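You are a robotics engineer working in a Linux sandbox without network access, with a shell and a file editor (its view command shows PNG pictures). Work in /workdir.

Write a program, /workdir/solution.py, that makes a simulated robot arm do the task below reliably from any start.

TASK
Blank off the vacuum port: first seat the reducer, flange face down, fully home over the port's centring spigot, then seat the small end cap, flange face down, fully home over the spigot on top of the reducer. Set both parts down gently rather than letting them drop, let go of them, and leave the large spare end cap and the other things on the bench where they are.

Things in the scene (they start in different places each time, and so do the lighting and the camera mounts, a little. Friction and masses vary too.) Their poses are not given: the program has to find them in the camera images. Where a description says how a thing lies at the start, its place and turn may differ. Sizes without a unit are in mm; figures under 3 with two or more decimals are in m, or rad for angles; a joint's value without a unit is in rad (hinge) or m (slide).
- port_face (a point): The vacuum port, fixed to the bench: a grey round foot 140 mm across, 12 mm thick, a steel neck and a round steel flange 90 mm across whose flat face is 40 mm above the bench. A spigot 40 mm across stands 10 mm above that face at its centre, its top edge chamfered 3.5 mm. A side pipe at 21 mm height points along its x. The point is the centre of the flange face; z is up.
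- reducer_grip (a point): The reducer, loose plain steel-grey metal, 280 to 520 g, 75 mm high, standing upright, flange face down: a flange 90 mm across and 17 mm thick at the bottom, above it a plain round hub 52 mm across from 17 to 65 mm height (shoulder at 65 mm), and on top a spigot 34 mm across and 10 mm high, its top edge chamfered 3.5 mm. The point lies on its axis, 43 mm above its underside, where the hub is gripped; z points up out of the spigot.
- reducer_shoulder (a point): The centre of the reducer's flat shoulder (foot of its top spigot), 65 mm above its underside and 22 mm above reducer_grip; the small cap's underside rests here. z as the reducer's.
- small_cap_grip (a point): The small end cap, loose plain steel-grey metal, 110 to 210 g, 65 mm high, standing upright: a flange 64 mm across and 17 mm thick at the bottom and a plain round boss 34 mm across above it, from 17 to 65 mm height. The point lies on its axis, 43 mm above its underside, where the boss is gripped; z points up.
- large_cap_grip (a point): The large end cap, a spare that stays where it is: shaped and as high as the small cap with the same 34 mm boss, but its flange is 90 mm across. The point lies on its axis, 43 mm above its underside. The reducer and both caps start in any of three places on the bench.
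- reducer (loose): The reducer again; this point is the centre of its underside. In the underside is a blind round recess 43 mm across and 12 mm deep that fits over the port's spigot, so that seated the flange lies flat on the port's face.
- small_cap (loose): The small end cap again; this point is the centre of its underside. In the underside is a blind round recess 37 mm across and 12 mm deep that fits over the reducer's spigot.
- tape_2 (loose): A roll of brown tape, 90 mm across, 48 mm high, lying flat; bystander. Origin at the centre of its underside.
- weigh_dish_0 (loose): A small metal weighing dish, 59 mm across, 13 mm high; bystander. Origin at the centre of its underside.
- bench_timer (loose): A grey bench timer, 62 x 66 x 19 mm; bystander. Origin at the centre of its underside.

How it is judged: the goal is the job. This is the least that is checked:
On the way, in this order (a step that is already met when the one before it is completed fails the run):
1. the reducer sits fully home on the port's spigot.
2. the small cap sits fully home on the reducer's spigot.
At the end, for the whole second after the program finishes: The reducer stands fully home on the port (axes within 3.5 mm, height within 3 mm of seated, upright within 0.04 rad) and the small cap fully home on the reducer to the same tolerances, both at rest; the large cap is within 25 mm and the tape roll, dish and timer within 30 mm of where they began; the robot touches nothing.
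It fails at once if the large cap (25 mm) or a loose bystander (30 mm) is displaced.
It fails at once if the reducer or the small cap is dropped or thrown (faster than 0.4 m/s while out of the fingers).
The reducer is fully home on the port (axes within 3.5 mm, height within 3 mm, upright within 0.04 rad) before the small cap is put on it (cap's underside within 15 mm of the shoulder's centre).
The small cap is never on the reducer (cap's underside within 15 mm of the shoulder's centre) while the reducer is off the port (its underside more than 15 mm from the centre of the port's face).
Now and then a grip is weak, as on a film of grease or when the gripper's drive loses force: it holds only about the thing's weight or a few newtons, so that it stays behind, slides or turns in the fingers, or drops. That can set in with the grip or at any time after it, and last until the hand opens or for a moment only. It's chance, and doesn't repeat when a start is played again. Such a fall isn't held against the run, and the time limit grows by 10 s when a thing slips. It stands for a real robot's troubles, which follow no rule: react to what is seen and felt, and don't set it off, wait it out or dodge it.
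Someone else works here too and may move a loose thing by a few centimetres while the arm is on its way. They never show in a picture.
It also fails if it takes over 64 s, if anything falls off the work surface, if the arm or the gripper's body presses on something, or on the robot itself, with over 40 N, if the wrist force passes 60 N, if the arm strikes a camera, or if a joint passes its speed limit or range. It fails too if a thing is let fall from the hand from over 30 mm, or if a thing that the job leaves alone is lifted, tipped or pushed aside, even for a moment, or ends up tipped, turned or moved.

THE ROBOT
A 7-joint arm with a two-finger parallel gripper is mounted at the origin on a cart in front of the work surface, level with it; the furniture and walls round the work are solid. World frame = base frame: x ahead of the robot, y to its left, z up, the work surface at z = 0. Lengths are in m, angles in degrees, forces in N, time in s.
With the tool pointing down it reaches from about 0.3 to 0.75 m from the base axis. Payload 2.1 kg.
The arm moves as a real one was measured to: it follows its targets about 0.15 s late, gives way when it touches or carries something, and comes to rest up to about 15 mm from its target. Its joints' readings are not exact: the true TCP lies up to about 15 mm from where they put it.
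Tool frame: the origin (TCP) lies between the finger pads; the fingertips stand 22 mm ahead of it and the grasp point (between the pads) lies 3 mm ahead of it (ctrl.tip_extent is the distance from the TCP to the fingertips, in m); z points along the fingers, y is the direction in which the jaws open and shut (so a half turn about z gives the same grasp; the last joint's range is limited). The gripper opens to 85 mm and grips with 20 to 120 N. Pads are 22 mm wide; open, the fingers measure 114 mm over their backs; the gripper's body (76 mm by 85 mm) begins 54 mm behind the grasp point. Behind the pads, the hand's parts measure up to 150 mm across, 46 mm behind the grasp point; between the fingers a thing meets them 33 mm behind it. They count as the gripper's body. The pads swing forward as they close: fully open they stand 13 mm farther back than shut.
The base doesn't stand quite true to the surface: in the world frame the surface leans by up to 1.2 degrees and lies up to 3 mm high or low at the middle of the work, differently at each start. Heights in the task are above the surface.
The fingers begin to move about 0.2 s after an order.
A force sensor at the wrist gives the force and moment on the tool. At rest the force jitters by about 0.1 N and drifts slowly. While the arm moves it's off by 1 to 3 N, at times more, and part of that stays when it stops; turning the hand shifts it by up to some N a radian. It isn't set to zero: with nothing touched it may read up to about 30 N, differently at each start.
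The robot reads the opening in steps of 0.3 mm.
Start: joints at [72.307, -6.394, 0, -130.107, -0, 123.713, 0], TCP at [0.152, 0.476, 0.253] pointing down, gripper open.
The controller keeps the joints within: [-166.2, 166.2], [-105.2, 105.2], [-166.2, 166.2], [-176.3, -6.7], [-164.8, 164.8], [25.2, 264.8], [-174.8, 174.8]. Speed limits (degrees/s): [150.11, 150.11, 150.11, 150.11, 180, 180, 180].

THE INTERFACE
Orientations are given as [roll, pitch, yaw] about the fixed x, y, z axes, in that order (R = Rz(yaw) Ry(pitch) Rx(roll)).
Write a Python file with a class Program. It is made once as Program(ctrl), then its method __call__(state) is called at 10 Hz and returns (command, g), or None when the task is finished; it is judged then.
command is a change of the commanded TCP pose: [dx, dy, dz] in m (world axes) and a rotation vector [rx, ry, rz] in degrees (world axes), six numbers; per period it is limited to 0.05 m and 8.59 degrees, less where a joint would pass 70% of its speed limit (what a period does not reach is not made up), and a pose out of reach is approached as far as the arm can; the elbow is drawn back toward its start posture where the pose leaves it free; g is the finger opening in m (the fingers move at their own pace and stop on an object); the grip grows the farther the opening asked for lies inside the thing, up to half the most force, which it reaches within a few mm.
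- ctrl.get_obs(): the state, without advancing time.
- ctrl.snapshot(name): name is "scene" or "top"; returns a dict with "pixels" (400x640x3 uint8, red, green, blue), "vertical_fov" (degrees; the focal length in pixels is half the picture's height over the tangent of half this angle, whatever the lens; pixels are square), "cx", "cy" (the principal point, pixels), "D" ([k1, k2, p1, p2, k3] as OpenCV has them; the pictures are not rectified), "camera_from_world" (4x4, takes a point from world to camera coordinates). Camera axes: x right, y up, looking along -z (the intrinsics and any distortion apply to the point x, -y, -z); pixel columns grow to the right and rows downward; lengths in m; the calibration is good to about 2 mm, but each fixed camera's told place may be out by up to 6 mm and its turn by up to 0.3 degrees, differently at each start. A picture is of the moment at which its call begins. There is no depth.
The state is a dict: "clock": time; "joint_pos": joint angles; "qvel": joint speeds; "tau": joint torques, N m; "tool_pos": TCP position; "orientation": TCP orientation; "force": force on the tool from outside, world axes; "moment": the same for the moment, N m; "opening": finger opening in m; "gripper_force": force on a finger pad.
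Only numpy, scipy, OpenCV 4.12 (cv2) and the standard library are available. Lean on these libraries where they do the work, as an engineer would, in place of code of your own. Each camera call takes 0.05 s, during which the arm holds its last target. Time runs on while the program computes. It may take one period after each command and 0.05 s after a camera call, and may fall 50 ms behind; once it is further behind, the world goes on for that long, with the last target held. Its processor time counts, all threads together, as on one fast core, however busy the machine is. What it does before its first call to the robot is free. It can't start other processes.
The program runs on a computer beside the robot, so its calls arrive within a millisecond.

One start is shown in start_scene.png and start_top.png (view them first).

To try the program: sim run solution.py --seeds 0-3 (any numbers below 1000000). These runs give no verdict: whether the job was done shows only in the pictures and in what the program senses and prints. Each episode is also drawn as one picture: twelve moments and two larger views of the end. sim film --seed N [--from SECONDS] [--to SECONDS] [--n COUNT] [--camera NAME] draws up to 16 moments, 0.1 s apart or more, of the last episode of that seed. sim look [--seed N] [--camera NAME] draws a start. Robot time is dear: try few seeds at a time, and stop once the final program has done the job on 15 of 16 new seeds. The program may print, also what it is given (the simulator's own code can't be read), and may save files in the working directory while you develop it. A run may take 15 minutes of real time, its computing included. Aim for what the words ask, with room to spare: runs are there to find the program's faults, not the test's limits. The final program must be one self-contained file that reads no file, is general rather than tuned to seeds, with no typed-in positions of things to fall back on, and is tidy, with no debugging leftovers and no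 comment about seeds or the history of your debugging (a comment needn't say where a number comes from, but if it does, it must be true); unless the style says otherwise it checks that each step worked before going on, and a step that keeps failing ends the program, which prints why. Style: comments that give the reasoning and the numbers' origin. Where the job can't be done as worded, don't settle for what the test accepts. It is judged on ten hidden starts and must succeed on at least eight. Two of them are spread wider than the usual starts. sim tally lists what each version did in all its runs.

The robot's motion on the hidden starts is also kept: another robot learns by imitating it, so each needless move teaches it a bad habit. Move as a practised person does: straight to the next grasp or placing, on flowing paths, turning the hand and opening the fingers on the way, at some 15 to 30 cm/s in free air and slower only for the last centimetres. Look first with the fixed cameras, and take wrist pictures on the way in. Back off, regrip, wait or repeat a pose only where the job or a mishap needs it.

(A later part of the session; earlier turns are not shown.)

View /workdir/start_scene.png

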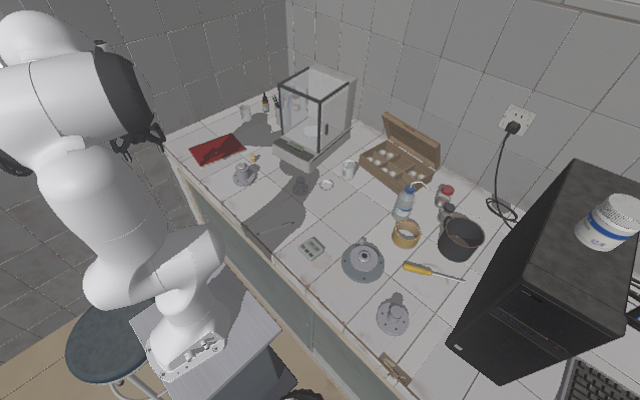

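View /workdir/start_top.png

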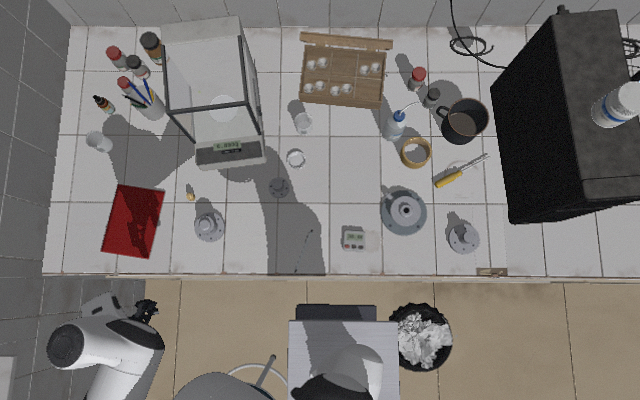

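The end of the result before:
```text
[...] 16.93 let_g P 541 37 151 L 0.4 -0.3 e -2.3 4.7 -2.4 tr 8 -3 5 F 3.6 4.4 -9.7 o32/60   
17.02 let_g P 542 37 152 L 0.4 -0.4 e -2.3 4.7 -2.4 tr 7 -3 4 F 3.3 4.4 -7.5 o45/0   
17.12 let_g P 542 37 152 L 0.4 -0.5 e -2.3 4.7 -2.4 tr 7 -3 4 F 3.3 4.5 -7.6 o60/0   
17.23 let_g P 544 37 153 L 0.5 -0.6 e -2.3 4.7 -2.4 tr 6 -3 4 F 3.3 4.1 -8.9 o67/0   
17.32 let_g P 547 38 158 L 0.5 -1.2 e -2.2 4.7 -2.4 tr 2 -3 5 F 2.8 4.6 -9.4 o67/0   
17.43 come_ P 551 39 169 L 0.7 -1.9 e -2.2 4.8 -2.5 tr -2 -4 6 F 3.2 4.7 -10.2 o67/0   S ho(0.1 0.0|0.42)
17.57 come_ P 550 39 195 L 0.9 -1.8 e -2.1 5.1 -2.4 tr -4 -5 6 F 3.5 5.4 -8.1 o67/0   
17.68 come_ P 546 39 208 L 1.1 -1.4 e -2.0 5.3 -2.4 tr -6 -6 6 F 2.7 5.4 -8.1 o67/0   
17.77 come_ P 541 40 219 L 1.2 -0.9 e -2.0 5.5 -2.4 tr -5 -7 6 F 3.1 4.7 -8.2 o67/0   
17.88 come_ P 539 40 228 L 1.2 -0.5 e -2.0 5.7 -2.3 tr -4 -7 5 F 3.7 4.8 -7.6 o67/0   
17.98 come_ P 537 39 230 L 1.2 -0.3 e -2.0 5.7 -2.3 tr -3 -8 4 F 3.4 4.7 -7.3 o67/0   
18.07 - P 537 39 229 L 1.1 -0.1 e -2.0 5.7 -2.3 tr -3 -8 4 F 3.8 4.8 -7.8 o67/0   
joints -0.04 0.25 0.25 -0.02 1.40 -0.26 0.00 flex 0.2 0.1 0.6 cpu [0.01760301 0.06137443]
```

View /workdir/pics/film_26_0.png

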